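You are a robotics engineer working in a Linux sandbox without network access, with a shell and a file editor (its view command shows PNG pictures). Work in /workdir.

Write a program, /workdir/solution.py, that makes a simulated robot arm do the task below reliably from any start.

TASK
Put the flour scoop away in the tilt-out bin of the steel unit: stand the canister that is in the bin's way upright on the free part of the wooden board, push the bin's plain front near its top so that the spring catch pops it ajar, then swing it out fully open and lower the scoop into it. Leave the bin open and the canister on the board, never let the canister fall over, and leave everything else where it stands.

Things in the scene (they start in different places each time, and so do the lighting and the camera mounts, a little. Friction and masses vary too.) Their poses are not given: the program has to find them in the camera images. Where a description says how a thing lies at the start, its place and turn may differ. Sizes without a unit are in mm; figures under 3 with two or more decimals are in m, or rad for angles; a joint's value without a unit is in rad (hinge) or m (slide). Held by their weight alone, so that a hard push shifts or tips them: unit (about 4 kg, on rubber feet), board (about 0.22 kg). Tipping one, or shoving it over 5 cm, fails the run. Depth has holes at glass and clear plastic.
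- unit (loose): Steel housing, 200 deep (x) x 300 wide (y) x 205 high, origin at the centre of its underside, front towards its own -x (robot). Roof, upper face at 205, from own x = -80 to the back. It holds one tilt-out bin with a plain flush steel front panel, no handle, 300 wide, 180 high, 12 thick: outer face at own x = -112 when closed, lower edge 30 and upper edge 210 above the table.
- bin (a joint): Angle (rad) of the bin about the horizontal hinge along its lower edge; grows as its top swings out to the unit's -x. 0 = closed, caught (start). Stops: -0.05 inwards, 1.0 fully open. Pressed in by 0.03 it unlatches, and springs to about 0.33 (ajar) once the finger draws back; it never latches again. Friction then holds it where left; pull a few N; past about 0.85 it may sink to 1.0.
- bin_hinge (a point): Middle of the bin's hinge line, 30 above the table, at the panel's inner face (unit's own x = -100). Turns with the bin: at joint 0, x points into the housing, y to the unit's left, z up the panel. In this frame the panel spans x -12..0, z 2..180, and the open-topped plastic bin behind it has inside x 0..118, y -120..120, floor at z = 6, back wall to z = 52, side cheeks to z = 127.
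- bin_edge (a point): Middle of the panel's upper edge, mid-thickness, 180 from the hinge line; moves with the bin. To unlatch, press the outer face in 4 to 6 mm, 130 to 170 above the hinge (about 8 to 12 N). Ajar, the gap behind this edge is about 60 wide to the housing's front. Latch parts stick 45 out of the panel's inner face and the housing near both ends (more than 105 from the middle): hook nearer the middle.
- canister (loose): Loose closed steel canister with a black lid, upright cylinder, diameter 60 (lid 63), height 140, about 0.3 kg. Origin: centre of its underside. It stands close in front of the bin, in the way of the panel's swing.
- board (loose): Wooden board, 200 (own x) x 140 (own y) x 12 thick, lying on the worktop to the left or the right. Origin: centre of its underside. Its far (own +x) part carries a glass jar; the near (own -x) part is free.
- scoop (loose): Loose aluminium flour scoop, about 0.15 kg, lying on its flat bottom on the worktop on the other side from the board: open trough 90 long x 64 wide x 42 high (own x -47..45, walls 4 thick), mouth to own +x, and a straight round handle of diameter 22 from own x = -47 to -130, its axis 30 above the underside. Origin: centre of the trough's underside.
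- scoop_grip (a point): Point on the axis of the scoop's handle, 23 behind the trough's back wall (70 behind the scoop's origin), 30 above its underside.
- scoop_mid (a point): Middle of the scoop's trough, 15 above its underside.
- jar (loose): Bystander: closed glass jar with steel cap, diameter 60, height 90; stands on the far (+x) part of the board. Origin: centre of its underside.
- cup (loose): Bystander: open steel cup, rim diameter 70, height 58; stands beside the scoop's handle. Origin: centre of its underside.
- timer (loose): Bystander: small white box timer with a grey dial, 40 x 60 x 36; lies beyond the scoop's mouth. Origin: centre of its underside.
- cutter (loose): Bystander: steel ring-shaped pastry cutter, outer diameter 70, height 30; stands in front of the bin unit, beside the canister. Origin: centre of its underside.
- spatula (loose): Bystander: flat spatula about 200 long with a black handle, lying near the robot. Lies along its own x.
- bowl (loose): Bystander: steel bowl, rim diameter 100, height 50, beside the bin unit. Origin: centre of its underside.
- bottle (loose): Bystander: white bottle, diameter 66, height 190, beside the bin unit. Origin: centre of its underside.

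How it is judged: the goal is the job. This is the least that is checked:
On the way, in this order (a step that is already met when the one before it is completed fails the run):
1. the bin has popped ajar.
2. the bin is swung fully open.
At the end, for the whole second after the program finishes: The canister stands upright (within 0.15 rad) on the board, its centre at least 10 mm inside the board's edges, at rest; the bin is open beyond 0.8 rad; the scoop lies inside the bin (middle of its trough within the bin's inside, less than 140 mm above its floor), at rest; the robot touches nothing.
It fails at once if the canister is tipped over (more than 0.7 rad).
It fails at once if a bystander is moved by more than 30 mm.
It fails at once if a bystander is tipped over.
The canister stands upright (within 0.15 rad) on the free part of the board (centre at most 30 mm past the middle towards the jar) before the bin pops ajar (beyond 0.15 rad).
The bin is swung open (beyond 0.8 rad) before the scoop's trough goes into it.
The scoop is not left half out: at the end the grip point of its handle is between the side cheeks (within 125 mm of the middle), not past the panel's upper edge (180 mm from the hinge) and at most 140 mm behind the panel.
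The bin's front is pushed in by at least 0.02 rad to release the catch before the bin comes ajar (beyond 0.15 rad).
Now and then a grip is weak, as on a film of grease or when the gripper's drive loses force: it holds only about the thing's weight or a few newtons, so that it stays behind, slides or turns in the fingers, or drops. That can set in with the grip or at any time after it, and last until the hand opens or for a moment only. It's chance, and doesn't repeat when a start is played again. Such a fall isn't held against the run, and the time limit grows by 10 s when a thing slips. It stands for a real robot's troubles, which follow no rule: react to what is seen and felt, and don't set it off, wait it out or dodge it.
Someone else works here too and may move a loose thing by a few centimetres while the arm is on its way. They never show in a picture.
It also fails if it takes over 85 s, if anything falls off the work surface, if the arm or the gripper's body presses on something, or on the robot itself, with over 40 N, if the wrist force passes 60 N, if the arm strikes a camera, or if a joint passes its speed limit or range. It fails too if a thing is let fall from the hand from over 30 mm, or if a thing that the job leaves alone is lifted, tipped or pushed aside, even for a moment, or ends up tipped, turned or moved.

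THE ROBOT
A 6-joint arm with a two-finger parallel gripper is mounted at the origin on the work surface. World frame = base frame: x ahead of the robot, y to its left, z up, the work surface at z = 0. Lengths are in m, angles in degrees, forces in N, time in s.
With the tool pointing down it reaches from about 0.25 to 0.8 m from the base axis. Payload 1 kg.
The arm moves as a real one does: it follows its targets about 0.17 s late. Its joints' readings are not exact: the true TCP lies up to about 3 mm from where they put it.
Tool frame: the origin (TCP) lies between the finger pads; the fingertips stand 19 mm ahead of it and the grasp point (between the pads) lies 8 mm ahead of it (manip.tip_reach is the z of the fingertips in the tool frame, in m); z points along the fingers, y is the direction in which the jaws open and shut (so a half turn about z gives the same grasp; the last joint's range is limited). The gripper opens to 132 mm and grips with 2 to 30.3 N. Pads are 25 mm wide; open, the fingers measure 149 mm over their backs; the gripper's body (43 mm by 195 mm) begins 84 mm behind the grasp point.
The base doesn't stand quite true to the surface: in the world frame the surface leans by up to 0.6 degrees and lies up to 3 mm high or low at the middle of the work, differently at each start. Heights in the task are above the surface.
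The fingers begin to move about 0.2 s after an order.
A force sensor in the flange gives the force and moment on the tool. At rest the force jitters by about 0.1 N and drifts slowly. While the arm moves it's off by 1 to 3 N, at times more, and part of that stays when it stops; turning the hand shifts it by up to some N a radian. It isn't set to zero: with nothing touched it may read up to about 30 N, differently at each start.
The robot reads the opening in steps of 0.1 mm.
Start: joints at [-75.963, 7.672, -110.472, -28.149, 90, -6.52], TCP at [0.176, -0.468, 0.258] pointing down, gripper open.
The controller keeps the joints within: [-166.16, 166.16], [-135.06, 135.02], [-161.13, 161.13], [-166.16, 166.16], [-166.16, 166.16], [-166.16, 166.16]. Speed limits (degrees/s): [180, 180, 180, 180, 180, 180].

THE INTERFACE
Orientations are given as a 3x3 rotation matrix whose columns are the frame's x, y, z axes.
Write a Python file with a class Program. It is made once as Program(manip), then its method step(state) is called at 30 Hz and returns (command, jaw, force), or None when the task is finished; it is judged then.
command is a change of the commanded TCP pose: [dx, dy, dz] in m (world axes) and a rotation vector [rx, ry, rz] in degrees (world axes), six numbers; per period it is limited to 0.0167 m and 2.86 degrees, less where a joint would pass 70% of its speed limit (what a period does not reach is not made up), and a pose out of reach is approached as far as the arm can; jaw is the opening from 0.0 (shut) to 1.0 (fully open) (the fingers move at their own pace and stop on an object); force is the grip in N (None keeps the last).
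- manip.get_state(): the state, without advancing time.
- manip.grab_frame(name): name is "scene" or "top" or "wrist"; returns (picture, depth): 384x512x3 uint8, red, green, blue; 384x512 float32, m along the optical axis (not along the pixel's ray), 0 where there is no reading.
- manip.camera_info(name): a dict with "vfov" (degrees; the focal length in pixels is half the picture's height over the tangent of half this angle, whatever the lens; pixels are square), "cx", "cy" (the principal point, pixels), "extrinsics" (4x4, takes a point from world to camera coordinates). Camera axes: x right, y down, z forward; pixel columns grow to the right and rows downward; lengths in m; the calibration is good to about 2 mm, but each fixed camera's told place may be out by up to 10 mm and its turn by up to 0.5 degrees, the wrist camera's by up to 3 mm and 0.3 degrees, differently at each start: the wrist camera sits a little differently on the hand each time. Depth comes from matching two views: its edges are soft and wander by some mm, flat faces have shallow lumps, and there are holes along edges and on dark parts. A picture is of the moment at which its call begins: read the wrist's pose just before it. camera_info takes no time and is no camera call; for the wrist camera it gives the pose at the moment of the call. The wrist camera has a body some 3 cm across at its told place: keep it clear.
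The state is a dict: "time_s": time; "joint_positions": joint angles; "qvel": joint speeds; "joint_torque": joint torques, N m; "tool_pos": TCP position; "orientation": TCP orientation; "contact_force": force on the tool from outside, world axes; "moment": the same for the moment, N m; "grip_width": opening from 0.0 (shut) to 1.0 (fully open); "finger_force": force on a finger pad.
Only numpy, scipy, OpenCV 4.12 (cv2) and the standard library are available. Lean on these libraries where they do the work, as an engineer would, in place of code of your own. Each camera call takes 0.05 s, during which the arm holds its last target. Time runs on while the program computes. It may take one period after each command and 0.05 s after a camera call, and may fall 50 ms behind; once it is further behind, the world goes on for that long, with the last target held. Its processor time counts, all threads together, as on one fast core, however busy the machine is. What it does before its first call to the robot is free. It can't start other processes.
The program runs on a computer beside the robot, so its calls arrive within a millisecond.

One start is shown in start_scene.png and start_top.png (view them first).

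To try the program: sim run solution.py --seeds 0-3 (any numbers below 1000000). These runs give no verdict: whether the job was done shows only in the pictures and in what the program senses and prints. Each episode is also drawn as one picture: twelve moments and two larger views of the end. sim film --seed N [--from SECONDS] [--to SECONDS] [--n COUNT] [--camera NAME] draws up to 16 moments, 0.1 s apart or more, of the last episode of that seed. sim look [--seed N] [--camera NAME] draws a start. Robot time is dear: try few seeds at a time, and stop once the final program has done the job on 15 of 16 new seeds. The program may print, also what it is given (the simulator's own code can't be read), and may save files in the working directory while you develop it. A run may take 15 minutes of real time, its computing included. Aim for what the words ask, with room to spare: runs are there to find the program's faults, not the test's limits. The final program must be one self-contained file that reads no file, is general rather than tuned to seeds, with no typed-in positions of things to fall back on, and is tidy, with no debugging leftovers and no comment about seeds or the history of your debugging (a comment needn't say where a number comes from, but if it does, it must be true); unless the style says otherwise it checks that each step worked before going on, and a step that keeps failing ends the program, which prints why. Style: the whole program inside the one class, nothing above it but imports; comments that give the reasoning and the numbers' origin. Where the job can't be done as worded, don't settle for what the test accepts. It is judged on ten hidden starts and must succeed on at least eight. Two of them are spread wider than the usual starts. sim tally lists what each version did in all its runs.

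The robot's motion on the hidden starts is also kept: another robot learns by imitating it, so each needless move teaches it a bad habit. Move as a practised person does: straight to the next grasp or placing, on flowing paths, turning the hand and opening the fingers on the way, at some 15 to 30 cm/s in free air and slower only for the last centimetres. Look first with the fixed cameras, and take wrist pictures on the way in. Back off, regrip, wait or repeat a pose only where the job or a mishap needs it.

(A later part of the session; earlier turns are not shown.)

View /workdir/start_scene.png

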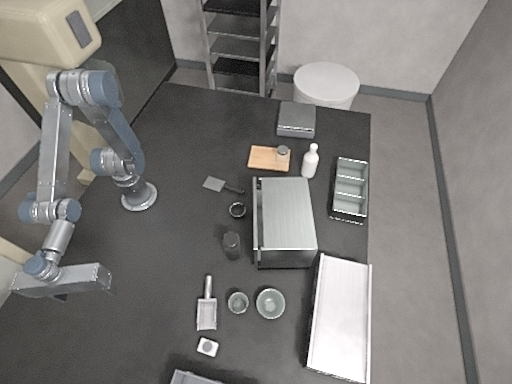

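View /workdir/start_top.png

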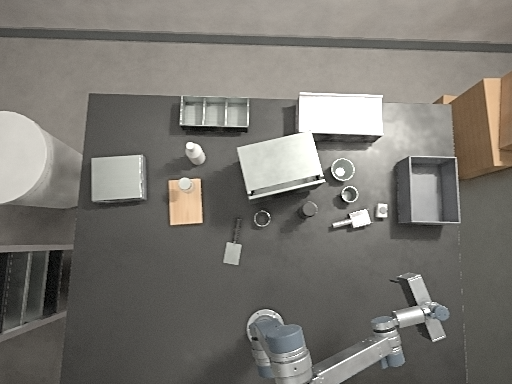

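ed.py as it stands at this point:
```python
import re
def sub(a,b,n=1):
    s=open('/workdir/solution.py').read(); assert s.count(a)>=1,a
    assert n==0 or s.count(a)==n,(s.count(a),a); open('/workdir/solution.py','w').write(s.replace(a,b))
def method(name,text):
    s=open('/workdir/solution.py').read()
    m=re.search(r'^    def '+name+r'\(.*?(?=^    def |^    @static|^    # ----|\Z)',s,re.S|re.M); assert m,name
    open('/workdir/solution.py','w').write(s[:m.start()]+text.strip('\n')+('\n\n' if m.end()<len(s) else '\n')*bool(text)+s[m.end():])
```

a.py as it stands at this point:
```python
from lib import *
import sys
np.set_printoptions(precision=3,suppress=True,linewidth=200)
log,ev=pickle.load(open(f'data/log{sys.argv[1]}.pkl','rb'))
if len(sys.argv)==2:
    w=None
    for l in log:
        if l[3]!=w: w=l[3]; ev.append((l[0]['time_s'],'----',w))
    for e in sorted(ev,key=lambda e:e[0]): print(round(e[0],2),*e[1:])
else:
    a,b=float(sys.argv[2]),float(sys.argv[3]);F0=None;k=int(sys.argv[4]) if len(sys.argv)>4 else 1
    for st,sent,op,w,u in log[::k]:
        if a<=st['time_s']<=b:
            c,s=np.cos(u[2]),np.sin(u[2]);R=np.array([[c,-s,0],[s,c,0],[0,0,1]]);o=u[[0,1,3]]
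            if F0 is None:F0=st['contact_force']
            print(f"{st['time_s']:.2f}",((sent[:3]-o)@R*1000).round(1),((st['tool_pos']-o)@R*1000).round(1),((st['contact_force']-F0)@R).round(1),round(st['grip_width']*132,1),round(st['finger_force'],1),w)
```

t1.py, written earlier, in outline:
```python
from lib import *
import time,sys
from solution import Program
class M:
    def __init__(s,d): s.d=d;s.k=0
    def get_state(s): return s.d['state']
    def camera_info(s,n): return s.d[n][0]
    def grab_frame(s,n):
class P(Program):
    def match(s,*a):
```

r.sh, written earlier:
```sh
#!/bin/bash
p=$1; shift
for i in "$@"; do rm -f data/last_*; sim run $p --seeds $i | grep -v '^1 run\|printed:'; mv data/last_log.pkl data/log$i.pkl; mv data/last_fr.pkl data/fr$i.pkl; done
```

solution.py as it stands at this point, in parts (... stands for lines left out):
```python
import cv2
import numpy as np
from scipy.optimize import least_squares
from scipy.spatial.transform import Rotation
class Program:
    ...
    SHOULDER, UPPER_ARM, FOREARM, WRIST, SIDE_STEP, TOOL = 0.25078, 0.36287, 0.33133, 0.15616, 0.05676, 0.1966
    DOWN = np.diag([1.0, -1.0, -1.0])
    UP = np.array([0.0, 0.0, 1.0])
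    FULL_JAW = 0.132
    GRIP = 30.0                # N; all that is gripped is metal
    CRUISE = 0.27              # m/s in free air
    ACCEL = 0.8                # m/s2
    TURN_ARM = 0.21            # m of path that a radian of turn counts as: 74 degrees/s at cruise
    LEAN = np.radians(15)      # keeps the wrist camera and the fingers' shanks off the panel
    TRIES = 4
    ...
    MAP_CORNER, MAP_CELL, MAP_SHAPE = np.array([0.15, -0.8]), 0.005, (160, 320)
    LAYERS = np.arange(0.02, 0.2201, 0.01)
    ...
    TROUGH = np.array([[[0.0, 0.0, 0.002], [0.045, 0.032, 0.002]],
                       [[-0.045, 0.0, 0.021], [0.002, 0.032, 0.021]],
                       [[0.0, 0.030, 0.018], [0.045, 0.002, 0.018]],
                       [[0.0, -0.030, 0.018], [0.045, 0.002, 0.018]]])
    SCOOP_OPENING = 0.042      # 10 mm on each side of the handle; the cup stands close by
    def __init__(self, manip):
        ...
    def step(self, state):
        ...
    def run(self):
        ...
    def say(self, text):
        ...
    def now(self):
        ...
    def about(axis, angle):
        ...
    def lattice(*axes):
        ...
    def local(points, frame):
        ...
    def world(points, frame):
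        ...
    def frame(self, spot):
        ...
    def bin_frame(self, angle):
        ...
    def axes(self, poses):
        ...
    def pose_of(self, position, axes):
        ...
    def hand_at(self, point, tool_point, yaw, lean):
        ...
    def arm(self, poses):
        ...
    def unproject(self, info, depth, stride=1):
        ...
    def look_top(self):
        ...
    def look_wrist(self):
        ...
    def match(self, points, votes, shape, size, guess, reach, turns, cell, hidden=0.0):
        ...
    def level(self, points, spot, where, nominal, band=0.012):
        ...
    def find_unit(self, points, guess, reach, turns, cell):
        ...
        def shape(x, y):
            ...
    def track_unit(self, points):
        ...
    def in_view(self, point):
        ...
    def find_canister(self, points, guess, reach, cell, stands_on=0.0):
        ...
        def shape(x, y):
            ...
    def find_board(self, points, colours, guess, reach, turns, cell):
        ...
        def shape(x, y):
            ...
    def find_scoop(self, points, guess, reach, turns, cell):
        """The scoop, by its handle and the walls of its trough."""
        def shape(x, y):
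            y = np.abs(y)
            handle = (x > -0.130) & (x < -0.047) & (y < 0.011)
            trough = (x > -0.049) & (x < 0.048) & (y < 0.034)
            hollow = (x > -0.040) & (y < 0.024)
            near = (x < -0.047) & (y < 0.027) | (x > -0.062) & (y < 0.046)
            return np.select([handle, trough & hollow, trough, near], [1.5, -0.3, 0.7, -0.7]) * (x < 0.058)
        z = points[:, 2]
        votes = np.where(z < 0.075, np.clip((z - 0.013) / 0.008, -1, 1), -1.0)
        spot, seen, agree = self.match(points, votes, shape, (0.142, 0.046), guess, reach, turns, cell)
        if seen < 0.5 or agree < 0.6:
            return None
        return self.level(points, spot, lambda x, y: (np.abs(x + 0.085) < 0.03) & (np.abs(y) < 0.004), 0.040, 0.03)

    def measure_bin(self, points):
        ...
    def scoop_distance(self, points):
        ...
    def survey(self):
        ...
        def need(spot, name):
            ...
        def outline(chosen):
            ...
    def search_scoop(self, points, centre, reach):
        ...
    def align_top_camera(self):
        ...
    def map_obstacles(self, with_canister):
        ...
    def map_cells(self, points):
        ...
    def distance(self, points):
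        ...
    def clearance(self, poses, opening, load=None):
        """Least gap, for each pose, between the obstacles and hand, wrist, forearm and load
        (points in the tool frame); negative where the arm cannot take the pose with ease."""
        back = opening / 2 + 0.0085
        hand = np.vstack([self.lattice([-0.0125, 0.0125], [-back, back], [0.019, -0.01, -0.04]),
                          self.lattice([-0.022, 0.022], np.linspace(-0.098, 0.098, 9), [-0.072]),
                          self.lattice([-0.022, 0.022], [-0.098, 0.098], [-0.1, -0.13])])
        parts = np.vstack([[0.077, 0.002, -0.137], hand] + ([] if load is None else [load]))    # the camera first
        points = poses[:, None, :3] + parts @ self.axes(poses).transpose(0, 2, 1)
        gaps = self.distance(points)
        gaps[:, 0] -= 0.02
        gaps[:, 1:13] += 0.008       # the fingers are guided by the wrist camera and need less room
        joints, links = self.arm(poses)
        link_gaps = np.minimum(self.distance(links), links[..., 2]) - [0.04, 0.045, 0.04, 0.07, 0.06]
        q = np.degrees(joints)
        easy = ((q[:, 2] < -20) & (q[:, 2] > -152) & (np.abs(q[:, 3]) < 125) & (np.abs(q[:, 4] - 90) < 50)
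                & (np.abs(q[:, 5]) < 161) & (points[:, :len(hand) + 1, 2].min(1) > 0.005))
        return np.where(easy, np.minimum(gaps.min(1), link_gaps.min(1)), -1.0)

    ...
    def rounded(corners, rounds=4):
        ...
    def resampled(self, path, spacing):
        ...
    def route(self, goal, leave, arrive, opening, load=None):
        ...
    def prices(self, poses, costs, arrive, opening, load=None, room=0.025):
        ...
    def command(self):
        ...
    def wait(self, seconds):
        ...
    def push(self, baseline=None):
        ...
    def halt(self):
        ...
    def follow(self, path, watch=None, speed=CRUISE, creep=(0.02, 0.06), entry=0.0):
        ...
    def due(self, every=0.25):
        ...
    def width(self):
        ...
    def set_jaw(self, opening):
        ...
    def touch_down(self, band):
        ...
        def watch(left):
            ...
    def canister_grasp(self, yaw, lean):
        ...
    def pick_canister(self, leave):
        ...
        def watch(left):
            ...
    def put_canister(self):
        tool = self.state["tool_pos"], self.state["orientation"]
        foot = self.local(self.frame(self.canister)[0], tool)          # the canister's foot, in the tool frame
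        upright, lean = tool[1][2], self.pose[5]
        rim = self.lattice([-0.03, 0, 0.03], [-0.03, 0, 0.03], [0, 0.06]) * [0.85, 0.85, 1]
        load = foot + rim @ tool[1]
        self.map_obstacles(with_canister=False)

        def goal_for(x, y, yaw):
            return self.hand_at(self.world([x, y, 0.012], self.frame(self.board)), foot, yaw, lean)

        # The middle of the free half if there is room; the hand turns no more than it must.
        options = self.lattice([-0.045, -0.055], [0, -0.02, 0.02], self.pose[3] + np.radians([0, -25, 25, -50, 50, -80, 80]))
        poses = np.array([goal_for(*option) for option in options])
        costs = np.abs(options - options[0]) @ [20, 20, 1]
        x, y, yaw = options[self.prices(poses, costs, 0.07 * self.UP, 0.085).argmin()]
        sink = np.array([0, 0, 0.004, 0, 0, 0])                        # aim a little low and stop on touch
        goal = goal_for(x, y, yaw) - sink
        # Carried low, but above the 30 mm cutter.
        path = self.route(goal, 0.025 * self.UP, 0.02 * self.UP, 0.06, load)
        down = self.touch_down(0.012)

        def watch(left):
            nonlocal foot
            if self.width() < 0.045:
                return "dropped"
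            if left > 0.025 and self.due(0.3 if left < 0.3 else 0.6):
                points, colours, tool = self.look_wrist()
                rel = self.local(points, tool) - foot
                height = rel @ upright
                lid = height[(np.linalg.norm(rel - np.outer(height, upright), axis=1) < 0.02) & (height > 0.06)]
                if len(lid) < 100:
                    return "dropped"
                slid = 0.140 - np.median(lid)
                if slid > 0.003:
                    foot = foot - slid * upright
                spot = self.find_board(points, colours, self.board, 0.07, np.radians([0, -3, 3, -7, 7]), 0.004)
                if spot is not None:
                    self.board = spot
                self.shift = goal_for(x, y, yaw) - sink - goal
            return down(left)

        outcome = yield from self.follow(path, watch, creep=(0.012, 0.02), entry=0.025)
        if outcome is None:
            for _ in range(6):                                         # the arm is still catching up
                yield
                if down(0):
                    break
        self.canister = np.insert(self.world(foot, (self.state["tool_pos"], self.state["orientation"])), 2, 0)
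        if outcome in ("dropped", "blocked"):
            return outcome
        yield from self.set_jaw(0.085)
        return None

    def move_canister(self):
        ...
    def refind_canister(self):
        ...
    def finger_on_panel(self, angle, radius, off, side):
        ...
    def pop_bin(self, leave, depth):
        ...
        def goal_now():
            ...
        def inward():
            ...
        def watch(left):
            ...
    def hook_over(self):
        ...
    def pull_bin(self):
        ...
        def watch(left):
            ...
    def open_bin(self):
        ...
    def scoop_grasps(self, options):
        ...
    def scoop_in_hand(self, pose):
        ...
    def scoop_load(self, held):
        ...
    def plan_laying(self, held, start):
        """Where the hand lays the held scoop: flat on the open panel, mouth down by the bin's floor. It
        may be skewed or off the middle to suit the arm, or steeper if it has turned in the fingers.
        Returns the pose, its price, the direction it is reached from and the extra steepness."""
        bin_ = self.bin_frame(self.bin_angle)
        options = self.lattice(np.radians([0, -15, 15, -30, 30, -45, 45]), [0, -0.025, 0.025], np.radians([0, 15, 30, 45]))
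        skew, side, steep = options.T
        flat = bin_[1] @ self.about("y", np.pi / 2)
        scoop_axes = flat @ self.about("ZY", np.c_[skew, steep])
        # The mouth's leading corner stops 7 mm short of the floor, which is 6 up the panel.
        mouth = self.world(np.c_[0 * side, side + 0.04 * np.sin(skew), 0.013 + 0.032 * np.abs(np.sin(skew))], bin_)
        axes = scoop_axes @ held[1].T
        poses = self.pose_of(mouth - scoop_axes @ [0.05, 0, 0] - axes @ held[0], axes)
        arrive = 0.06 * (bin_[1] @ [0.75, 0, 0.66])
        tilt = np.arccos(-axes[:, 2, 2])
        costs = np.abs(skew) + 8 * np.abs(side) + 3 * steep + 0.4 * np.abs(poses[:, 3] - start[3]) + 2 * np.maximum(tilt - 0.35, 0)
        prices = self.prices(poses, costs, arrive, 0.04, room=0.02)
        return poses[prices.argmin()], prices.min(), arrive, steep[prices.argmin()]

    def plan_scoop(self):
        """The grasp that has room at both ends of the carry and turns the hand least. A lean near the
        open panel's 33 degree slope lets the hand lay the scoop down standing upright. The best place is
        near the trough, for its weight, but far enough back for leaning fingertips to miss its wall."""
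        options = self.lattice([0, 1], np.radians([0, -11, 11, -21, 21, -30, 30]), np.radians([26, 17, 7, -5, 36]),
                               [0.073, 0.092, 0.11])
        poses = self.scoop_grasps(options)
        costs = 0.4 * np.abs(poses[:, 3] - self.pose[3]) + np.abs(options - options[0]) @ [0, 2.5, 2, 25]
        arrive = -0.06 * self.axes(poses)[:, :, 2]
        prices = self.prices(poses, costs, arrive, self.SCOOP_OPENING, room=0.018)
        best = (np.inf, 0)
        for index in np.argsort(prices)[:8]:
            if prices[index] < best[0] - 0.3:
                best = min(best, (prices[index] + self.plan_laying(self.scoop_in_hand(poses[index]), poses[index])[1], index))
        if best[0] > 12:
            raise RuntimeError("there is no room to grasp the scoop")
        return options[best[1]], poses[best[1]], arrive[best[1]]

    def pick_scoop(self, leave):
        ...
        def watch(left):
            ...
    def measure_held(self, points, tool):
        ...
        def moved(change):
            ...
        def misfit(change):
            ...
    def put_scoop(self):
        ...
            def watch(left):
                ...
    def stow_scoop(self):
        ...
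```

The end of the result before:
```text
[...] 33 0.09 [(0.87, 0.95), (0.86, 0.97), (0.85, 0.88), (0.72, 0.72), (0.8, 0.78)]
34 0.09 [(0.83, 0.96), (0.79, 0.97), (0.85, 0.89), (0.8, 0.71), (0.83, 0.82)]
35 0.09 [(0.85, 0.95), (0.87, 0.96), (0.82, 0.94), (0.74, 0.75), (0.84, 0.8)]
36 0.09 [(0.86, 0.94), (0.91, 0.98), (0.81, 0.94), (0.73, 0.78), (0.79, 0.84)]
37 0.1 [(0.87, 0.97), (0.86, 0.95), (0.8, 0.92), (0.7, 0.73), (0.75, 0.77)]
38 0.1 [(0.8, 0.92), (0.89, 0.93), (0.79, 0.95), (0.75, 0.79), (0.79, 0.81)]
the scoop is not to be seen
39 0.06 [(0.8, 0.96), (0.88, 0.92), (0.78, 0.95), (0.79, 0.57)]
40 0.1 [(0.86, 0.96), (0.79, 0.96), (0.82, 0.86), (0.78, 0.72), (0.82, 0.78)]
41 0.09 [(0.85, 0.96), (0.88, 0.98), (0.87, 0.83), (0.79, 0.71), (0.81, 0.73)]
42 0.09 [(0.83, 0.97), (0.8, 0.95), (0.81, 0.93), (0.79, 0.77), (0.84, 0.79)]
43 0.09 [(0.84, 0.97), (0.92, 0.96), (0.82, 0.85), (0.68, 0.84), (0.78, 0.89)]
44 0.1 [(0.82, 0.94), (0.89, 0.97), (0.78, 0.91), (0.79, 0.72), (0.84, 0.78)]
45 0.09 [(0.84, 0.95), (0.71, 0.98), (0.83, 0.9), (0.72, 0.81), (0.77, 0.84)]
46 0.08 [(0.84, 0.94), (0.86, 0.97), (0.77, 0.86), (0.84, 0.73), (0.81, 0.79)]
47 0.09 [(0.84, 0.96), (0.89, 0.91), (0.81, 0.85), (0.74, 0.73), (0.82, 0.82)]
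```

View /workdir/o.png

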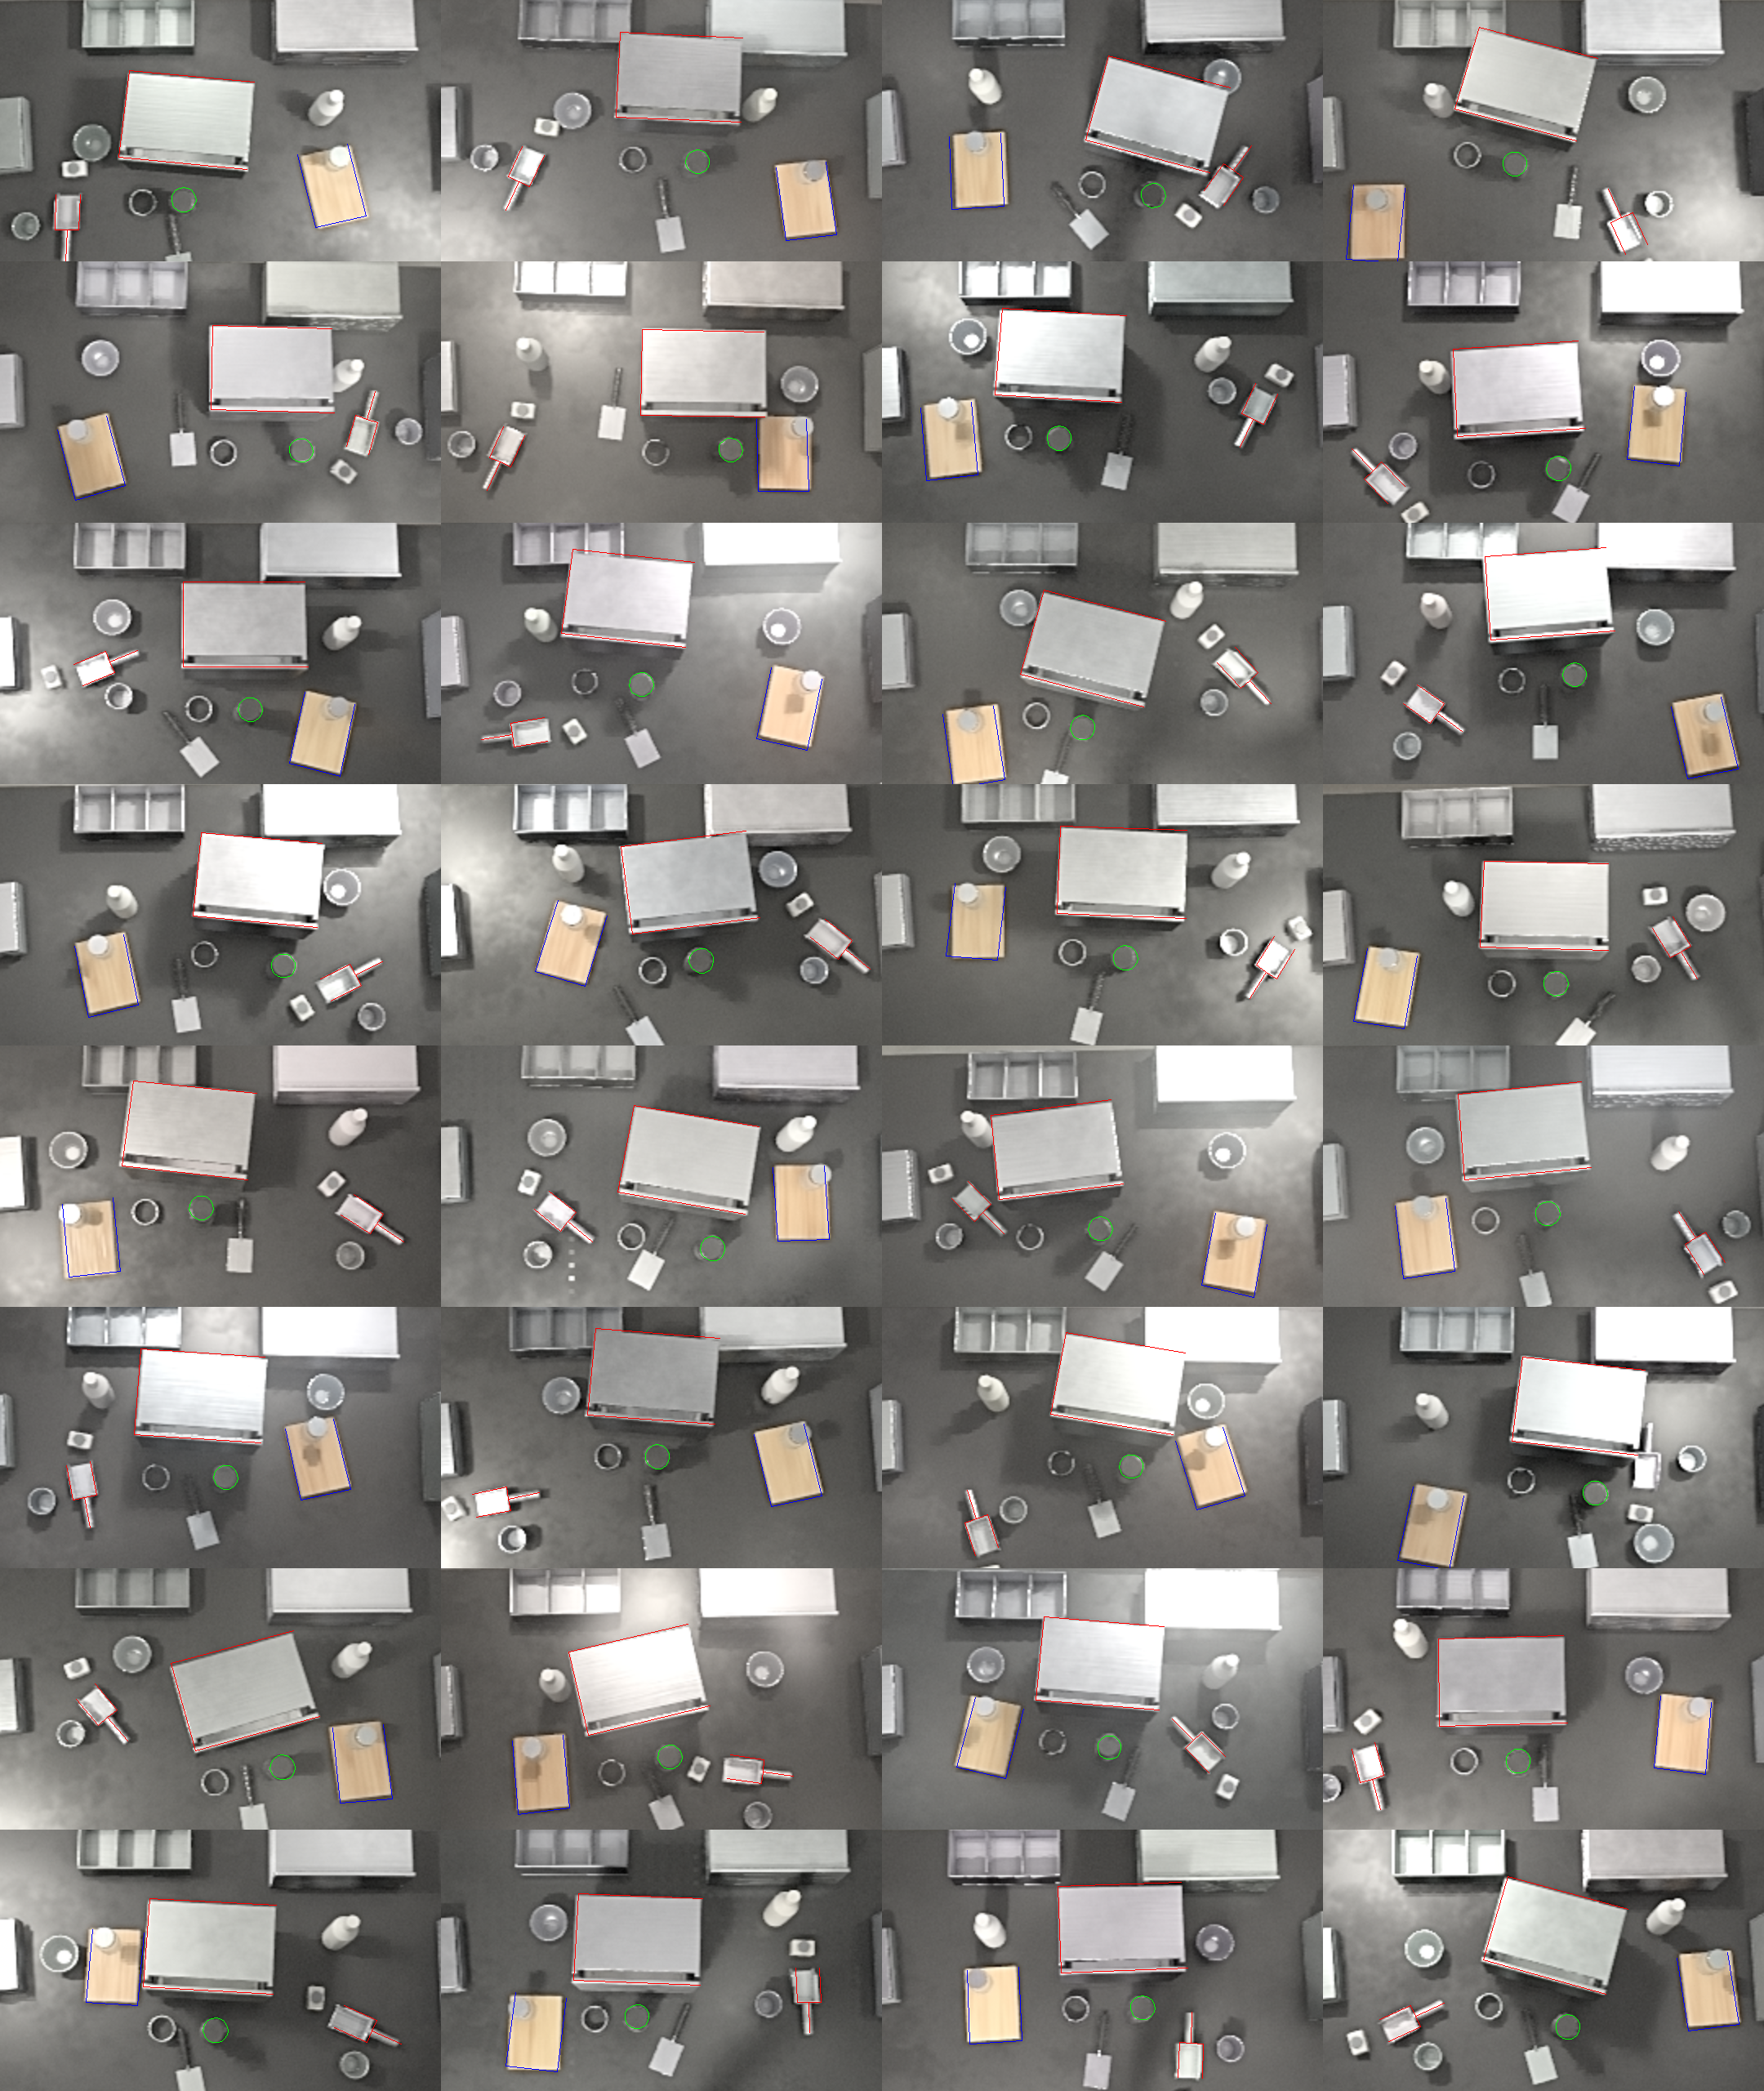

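```bash
cd /workdir; cat > e6.py <<'E'
from ed import *
sub("votes = np.where(z < 0.075, np.clip((z - 0.013) / 0.008, -1, 1), -1.0)","votes = np.clip((z - 0.013) / 0.008, -1, 1) * (z < 0.07)       # tall things may hide it")
sub("if seen < 0.5 or agree < 0.6:","if seen < 0.45 or agree < 0.55:")
sub("np.radians([0, -11, 11, -21, 21, -30, 30])","np.radians([0, -11, 11, -21, 21, -30, 30, -38, 38])")
sub('''        gaps[:, 1:13] += 0.008       # the fingers are guided by the wrist camera and need less room
''','''        gaps[:, 1:13] += 0.008 if opening else 1.0     # the fingers are guided by the wrist camera and need less room
''')
sub("self.prices(poses, costs, arrive, 0.04, room=0.02)","self.prices(poses, costs, arrive, 0, room=0.02)")
sub('''        costs = np.abs(options - options[0]) @ [20, 20, 1]
''','''        at = self.local(self.world(options * [1, 1, 0], self.frame(self.board)), self.frame(self.unit))
        out_of_swing = np.maximum(np.abs(at[:, 1]) - 0.150, -0.260 - at[:, 0]) - 0.032
        costs = np.abs(options - options[0]) @ [20, 20, 1] + 200 * np.maximum(0.025 - out_of_swing, 0)
''')
sub("[0, -0.02, 0.02], self.pose[3]","[0, -0.015, 0.015, -0.03, 0.03], self.pose[3]")
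E
python3 e6.py; export OMP_NUM_THREADS=1; python3 t2.py 0 48 | sed 's/ [0-9]*ms//g' | cut -d'|' -f3,5- | cat -n | sed -n '1,16p;40p;45p;47p'; python3 t1.py 0 48 | awk '{print $1,$(NF-3),$(NF-2),$(NF-1),$NF}' | sort -k3 | head -5; ./r.sh dev.py 3 14 0 1
```

```text
     1	 dy0 | GR[ 1  0 26 73] | L0.55 z0.20 g8/32 | [-64  -7  81 -19] | L0.61 z0.28 g0/0 | [154  16   3]
     2	 dy0 | GR[  1 -11  -5  73] | L0.49 z0.23 g8/23 | [-107  -74   83  101] | L0.62 z0.28 g0/0 | [-162    1   36]
     3	 dy0 | GR[ 0  0 26 73] | L0.52 z0.19 g8/58 | [-117 -105   83   14] | L0.66 z0.28 g0/0 | [ 0  0 -7]
     4	 dy0 | GR[  0 -30  26  92] | L0.39 z0.19 g8/23 | [-121  -91   52   19] | L0.61 z0.34 g0/0 | [ 29 -17  -7]
     5	 dy0 | GR[  0 -21  26  73] | L0.48 z0.23 g8/23 | [-115  -94   62   15] | L0.58 z0.28 g0/0 | [ 12 -18  -9]
     6	 dy0 | GR[ 0  0 26 73] | L0.66 z0.20 g8/47 | [ -83  -26  110 -131] | L0.79 z0.28 g0/0 | [ 0  0 -7]
     7	 dy0 | GR[  0 -21  17  73] | L0.34 z0.19 g8/22 | [-135 -119   77  -26] | L0.50 z0.28 g0/0 | [ 24 -10 -15]
     8	 dy-0 | GR[ 0  0 26 73] | L0.53 z0.19 g8/44 | [-126  -99   69   50] | L0.66 z0.28 g0/0 | [ 0  0 -7]
     9	 dy0 | GR[ 1  0 26 73] | L0.54 z0.23 g8/18 | [-84 -30  68 -55] | L0.66 z0.28 g0/0 | [154  16   3]
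    10	 dy0 | GR[ 0  0 26 73] | L0.49 z0.20 g8/43 | [-125 -108  103  -28] | L0.64 z0.28 g0/0 | [ 0  0 -7]
    11	 dy-0 | GR[  0 -11  26  73] | L0.72 z0.19 g8/18 | [-98 -67 117 -98] | L0.84 z0.28 g0/0 | [ 6 -9 -7]
    12	 dy0 | GR[ 0  0 26 73] | L0.62 z0.27 g8/57 | [-135 -123   87    7] | L0.66 z0.28 g0/0 | [ 0  0 -7]
    13	 dy0 | GR[ 1  0 26 73] | L0.60 z0.20 g8/41 | [-53   1  88  -3] | L0.69 z0.28 g0/0 | [-167   -8    6]
    14	 dy0 | GR[  0 -21  26  73] | L0.41 z0.20 g8/28 | [-128 -118   69   -6] | L0.53 z0.28 g0/0 | [ 12 -18  -9]
    15	 dy-0 | GR[  0 -30  17  73] | L0.69 z0.31 g8/14 | [-53   7 104 138] | L0.74 z0.38 g0/0 | [ 29 -17 -16]
    16	 dy0 | GR[  0 -11  26  73] | L0.69 z0.20 g8/17 | [ -62  -22  116 -139] | L0.85 z0.32 g0/0 | [ 6 -9 -7]
    40	39 !!!!the scoop is not to be seen
    45	 dy0 | GR[ 0  0 26 73] | L0.64 z0.20 g8/37 | [ -94  -36  112 -125] | L0.74 z0.28 g0/0 | [ 0  0 -7]
    47	 dy0 | GR[  1 -30  26  92] | L0.46 z0.23 g8/16 | [-84  -1  97 -44] | L0.50 z0.30 g0/0 | [-151   17    7]
14 (0.8, 0.64), (0.82, 0.72)]
0 (0.85, 0.67), (0.86, 0.72)]
24 (0.74, 0.69), (0.79, 0.8)]
12 (0.71, 0.7), (0.77, 0.75)]
41 (0.79, 0.71), (0.81, 0.73)]
seed 3: ran (22.82 s, 0.1 s of it while the program computed)
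  peaks (forces smoothed over 0.04 s; joint_speed as a share of its limit): {'wrist_N': 13.43, 'joint_speed': 0.38}
      7.7 s: the canister is on the board
     12.5 s: the bin is ajar at 0.36 rad
     14.2 s: the bin is open at 0.95 rad
     21.5 s: done
seed 3 drawn, picture: /workdir/pics/film_53_3.png
seed 14: ran (14.92 s, 0.17 s of it while the program computed)
  peaks (forces smoothed over 0.04 s; joint_speed as a share of its limit): {'wrist_N': 11.7, 'joint_speed': 0.27}
      7.2 s: the canister is on the board
     11.8 s: the bin is ajar at 0.33 rad
     13.6 s: the bin is open at 0.96 rad
    Stopped: there is no room to grasp the scoop
seed 14 drawn, picture: /workdir/pics/film_54_14.png
seed 0: ran (24.78 s, 0.23 s of it while the program computed)
  peaks (forces smoothed over 0.04 s; joint_speed as a share of its limit): {'wrist_N': 11.12, 'joint_speed': 0.39}
      7.9 s: the canister is on the board
     13.2 s: the bin is ajar at 0.33 rad
     15.0 s: the bin is open at 0.96 rad
     23.4 s: done
seed 0 drawn, picture: /workdir/pics/film_55_0.png
seed 1: ran (24.15 s, 0.23 s of it while the program computed)
  peaks (forces smoothed over 0.04 s; joint_speed as a share of its limit): {'wrist_N': 12.85, 'joint_speed': 0.29}
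      7.6 s: the canister is on the board
     12.6 s: the bin is ajar at 0.33 rad
     14.4 s: the bin is open at 0.97 rad
     22.8 s: done
seed 1 drawn, picture: /workdir/pics/film_56_1.png
```

```bash
cd /workdir; cat > ends.py <<'E'
import cv2,sys,glob,numpy as np
r=[]
for s in sys.argv[1:]:
    f=max(glob.glob(f'pics/film_*_{s}.png'),key=lambda n:int(n.split('_')[1]));I=cv2.imread(f)[675:]
    I=np.hstack([cv2.resize(I[:,:600],(400,300),interpolation=cv2.INTER_AREA),cv2.resize(I[90:330,720:1120],(500,300),interpolation=cv2.INTER_CUBIC)]);cv2.putText(I,s,(410,30),0,1,(0,255,255),2);r.append(I)
while len(r)%2:r.append(r[0]*0)
cv2.imwrite('o.png',np.vstack([np.hstack(r[i:i+2]) for i in range(0,len(r),2)]))
E
python3 ends.py 3 14 0 1; for s in 3 0 1 14; do echo == $s; python3 a.py $s | grep -v -- '----'; done
cat > t5.py <<'E'
from t1 import *
d=load(39);p=P(M(d));p.sc=[]
try:p.survey()
except Exception as e:print(e,p.sc,p.unit)
r=[]
for n,sl in (('top',np.s_[120:240,280:400]),('scene',np.s_[180:330,170:320])):
    info,im,dep=d[n];r+=[cv2.resize(x[sl],(480,480),interpolation=cv2.INTER_NEAREST) for x in (im[...,::-1],col(cloud(info,dep)[...,2],dep>0,-.02,.08))]
cv2.imwrite('o2.png',np.hstack(r))
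E
python3 t5.py
```

View /workdir/o.png

View /workdir/o2.png

```text
== 3
0.1 find_unit [ 0.622  0.073 -0.18 ] 0.87 0.95
0.1 find_canister [0.425 0.081 0.   ] 0.97 0.95
0.1 find_board [ 0.586 -0.29   3.165] 0.85 0.89
0.1 find_scoop [0.504 0.327 0.174] 0.73 0.83
0.15 find_scoop [0.507 0.328 0.174] 0.81 0.84
1.87 find_canister [0.345 0.001 0.   ] 0.09 0.78
2.15 find_canister [0.425 0.097 0.   ] 0.03 0.93
2.43 find_canister [0.421 0.086 0.   ] 0.84 0.89
2.72 find_canister [0.423 0.088 0.   ] 0.7 0.89
3.0 find_canister [0.425 0.09  0.   ] 0.98 0.77
3.28 find_canister [0.425 0.09  0.   ] 0.98 0.74
4.3 find_board [ 0.581 -0.285  6.307] 0.0 0.0
4.92 find_board [ 0.52  -0.21   6.185] 0.0 1.0
5.4 find_board [ 0.585 -0.285  6.254] 0.07 0.81
5.72 find_board [ 0.585 -0.285  6.254] 0.43 0.98
6.03 find_board [ 0.585 -0.289  6.254] 0.68 0.98
6.35 find_board [ 0.585 -0.289  6.254] 0.83 0.95
12.5 bin 0.356966061695308
14.25 bin 0.9450010293623943
15.33 find_scoop [0.504 0.337 0.14 ] 0.65 0.83
15.62 find_scoop [0.505 0.339 0.227] 0.83 0.87
15.9 find_scoop [0.508 0.336 0.192] 0.75 0.85
16.15 find_scoop [0.506 0.333 0.227] 0.79 0.85
17.6 held (array([ 0.6, -0. , 11.2]), 24.2)
18.02 held (array([-3.3, -0. ,  9.9]), 24.8)
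18.43 held (array([ 0.3, -0. , 11.2]), 24.4)
18.85 held (array([ 0.5, -0. , 11.5]), 24.1)
19.27 held (array([ 2. , -0. , 11.8]), 24.1)
== 0
0.1 find_unit [0.729 0.114 0.148] 0.83 0.93
0.1 find_canister [0.543 0.041 0.   ] 0.96 0.91
0.1 find_board [ 0.556 -0.386  0.149] 0.81 0.89
0.1 find_scoop [0.423 0.392 4.189] 0.83 0.68
0.15 find_scoop [0.428 0.389 4.259] 0.82 0.74
2.08 find_canister [0.541 0.051 0.   ] 0.04 0.87
2.37 find_canister [0.535 0.041 0.   ] 0.18 0.68
2.65 find_canister [0.537 0.043 0.   ] 0.91 0.82
2.93 find_canister [0.537 0.043 0.   ] 0.95 0.81
3.22 find_canister [0.539 0.043 0.   ] 0.99 0.76
3.5 find_canister [0.539 0.045 0.   ] 0.98 0.77
4.52 find_board [ 0.547 -0.388  0.149] 0.0 0.0
5.13 find_board [ 0.547 -0.388  0.149] 0.0 0.0
5.65 find_board [ 0.59  -0.358  0.201] 0.0 0.99
5.97 find_board [ 0.562 -0.385  0.201] 0.29 0.92
6.28 find_board [ 0.558 -0.382  0.149] 0.67 0.97
6.6 find_board [ 0.563 -0.389  0.201] 0.68 0.96
13.22 bin 0.3263817106465726
15.0 bin 0.9618861430395785
16.93 find_scoop [0.417 0.384 4.346] 0.86 0.78
17.22 find_scoop [0.418 0.382 4.311] 0.84 0.88
17.5 find_scoop [0.421 0.383 4.276] 0.84 0.92
17.78 find_scoop [0.424 0.384 4.276] 0.79 0.92
19.13 held (array([ 0.4, -0. ,  8.6]), 25.2)
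19.55 held (array([-0.6, -0. ,  9.1]), 25.4)
19.97 held (array([-1. , -0. ,  8.9]), 25.0)
20.38 held (array([-1.5, -0. ,  9.5]), 25.5)
20.8 held (array([ 0.6, -0. ,  8.4]), 25.3)
21.22 held (array([-0.8, -0. ,  9.1]), 25.1)
21.63 held (array([-1.1, -0. ,  9. ]), 24.9)
== 1
0.1 find_unit [0.659 0.136 0.277] 0.85 0.96
0.1 find_canister [0.491 0.022 0.   ] 0.87 0.98
0.1 find_board [ 0.453 -0.317  3.182] 0.83 0.89
0.1 find_scoop [0.461 0.421 1.92 ] 0.76 0.82
0.16 find_scoop [0.458 0.42  1.955] 0.82 0.85
1.99 find_canister [0.495 0.022 0.   ] 0.03 0.93
2.27 find_canister [0.493 0.01  0.   ] 0.32 0.91
2.56 find_canister [0.493 0.014 0.   ] 0.94 0.84
2.84 find_canister [0.493 0.014 0.   ] 0.99 0.81
3.12 find_canister [0.495 0.014 0.   ] 0.99 0.72
3.41 find_canister [0.493 0.014 0.   ] 0.99 0.76
4.42 find_board [ 0.455 -0.33   6.324] 0.0 0.0
5.04 find_board [ 0.476 -0.29   6.446] 0.0 0.97
5.46 find_board [ 0.467 -0.331  6.271] 0.27 0.99
5.78 find_board [ 0.467 -0.331  6.271] 0.7 0.97
6.09 find_board [ 0.466 -0.335  6.271] 0.62 0.96
6.41 find_board [ 0.466 -0.335  6.271] 0.49 0.96
12.59 bin 0.327424319174894
14.38 bin 0.9665358696695079
16.18 find_scoop [0.461 0.408 1.955] 0.68 0.93
16.46 find_scoop [0.461 0.406 1.955] 0.78 0.87
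16.74 find_scoop [0.464 0.405 1.92 ] 0.85 0.86
17.02 find_scoop [0.466 0.399 1.92 ] 0.88 0.81
18.34 held (array([29.4,  0. , 11.4]), 6.1)
18.76 held (array([27.2,  0. , 11.3]), 6.4)
19.18 held (array([27.9,  0. , 11.4]), 6.2)
19.59 held (array([28.5,  0. , 11.1]), 6.1)
20.01 held (array([27.5,  0. , 11.2]), 5.9)
20.43 held (array([26.9,  0. , 10.9]), 5.9)
20.84 held (array([27. ,  0. , 10.7]), 6.1)
== 14
0.1 find_unit [ 0.682 -0.012 -0.22 ] 0.81 0.94
0.1 find_canister [0.495 0.023 0.   ] 0.85 0.95
0.1 find_board [0.411 0.313 3.089] 0.79 0.93
0.1 find_scoop [ 0.349 -0.072  3.316] 0.83 0.61
0.15 find_scoop [ 0.35  -0.075  3.351] 0.85 0.6
1.82 find_canister [0.491 0.023 0.   ] 0.05 0.86
2.07 find_canister [0.491 0.023 0.   ] 0.04 0.88
2.35 find_canister [0.489 0.015 0.   ] 0.89 0.84
2.63 find_canister [0.489 0.015 0.   ] 0.82 0.83
2.92 find_canister [0.489 0.017 0.   ] 0.99 0.78
3.2 find_canister [0.489 0.017 0.   ] 0.99 0.78
4.25 find_board [0.467 0.262 6.109] 0.0 0.98
4.87 find_board [0.474 0.305 6.109] 0.0 0.96
5.18 find_board [0.417 0.309 6.231] 0.2 1.0
5.5 find_board [0.417 0.305 6.283] 0.45 0.98
5.82 find_board [0.422 0.313 6.161] 0.5 0.95
11.77 bin 0.32692458596213503
13.55 bin 0.963549019348977
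the scoop is not to be seen [(0.8, 0.96), (0.88, 0.92), (0.78, 0.95), (0.77, 0.53)] [ 0.69187525 -0.07371423 -0.09672801 -0.0133008 ]
```

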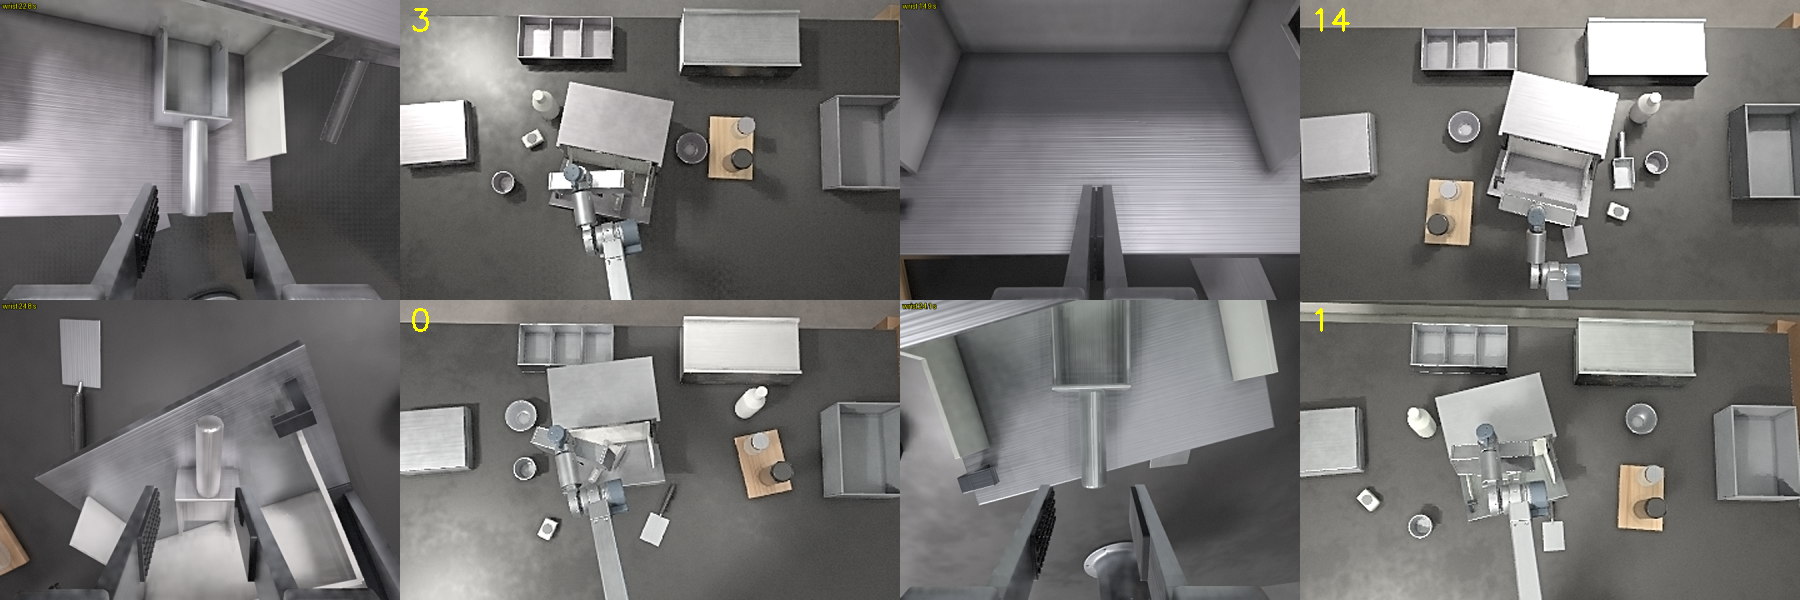

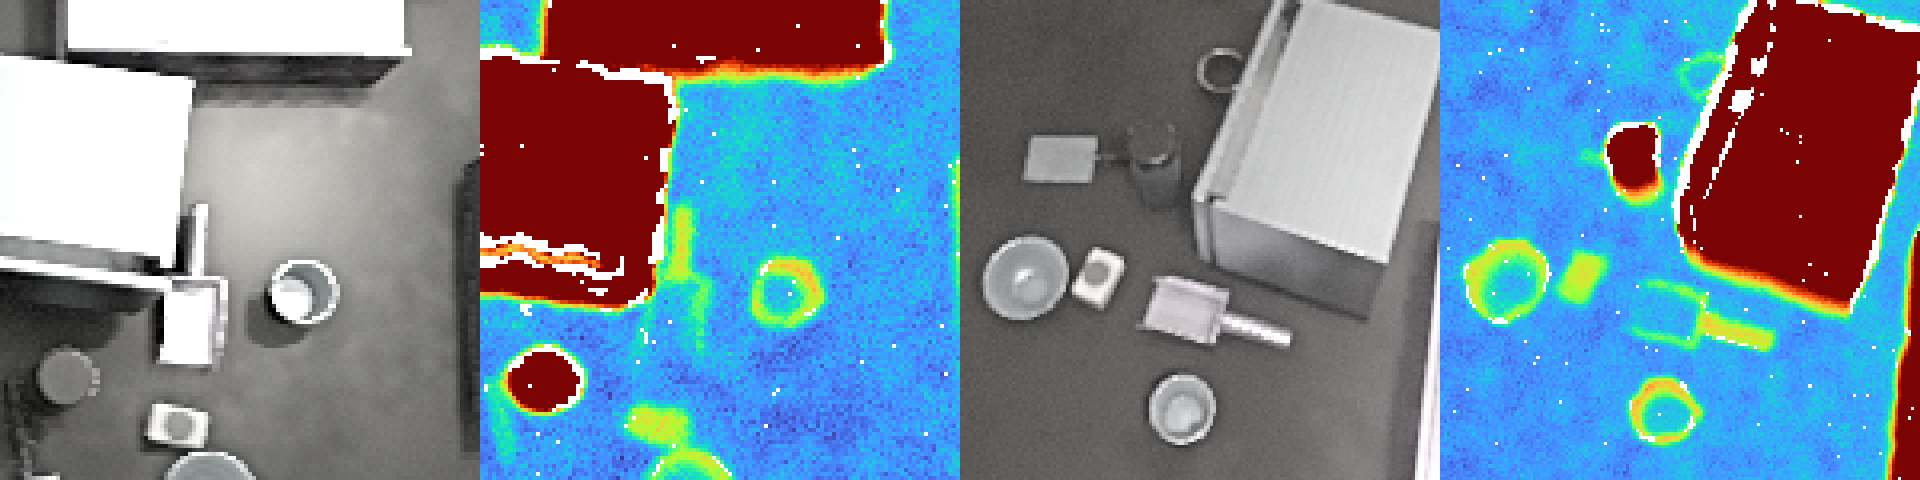

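```bash
cd /workdir; cat > t6.py <<'E'
from t1 import *
class Q(Program):
    def look_top(s):
        r=super().look_top(); s.pts=r[0]; return r
    def search_scoop(s,*a): return np.zeros(4)
def mk(hw,ww,ho,ng):
    def shape(x, y):
        y = np.abs(y)
        handle = (x > -0.130) & (x < -0.047) & (y < 0.011)
        trough = (x > -0.049) & (x < 0.048) & (y < 0.036)
        hollow = (x > -0.040) & (y < 0.022)
        near = (x < -0.047) & (y < 0.029) | (x > -0.062) & (y < 0.048)
        return np.select([handle, trough & hollow, trough, near], [hw, ho, ww, ng]) * (x < 0.058)
    return shape
V={'cur':(mk(1.5,.7,-.3,-.7),lambda z:np.clip((z-.013)/.008,-1,1)*(z<.07)),
 'a':(mk(2,.7,-.3,-.7),lambda z:np.clip((z-.016)/.016,-1,1)*(z<.07)),
 'b':(mk(2,1,-.5,-1),lambda z:np.clip((z-.016)/.016,-1,1)*(z<.07)),
 'c':(mk(1.5,1,-.5,-.7),lambda z:np.where(z<.05,np.clip((z-.015)/.015,-1,1),-.5)),
 'd':(mk(2,1,-.7,-.7),lambda z:np.where(z<.05,np.clip((z-.015)/.015,-1,1),-.3))}
out={k:[] for k in V}
for i in range(48):
    p=Q(M(load(i)));p.survey();pts=p.pts
    for k,(sh,vf) in V.items():
        v=vf(pts[:,2]);T=np.radians(np.arange(0,360,10));c=np.array([.55,0,0])
        s,a,b=p.match(pts,v,sh,(.142,.048),c,.6,T,.006)
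        L=p.local(pts,p.frame(np.r_[s,0]));v2=v.copy();v2[(abs(L[:,0]+.04)<.1)&(abs(L[:,1])<.04)]=-1
        s2,a2,b2=p.match(pts,v2,sh,(.142,.048),c,.6,T,.006)
        out[k].append((b,b2,s[0],s[1]))
ref=np.array(out['b'])
for k,o in out.items():
    o=np.array(o);m=o[:,0]-o[:,1];print(k,'best',np.sort(o[:,0])[:4].round(2),'2nd',np.sort(o[:,1])[-4:].round(2),'margin',np.sort(m)[:5].round(2),np.argsort(m)[:5],'diff',np.flatnonzero(np.hypot(*(o[:,2:]-ref[:,2:]).T)>.02),o[39].round(2))
E
OMP_NUM_THREADS=1 python3 t6.py
```

```text
cur best [0.53 0.64 0.67 0.69] 2nd [0.57 0.58 0.6  0.61] margin [0.04 0.05 0.13 0.13 0.17] [14 39 24 41  0] diff [39] [ 0.53  0.49  0.56 -0.28]
a best [0.54 0.62 0.65 0.65] 2nd [0.61 0.62 0.63 0.66] margin [-0.01  0.03  0.03  0.08  0.08] [39 14 47 40 28] diff [] [ 0.54  0.55  0.31 -0.22]
b best [0.51 0.6  0.63 0.64] 2nd [0.58 0.58 0.58 0.62] margin [-0.01  0.05  0.1   0.1   0.11] [39 14 41 28 24] diff [] [ 0.51  0.53  0.31 -0.22]
c best [0.55 0.56 0.59 0.59] 2nd [0.56 0.56 0.57 0.6 ] margin [0.04 0.04 0.05 0.06 0.08] [14 41  6 39 12] diff [39] [ 0.56  0.5   0.56 -0.28]
d best [0.59 0.6  0.64 0.64] 2nd [0.58 0.58 0.59 0.63] margin [0.03 0.05 0.05 0.08 0.09] [14  6 39 40 41] diff [39] [ 0.6   0.56  0.56 -0.28]
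```

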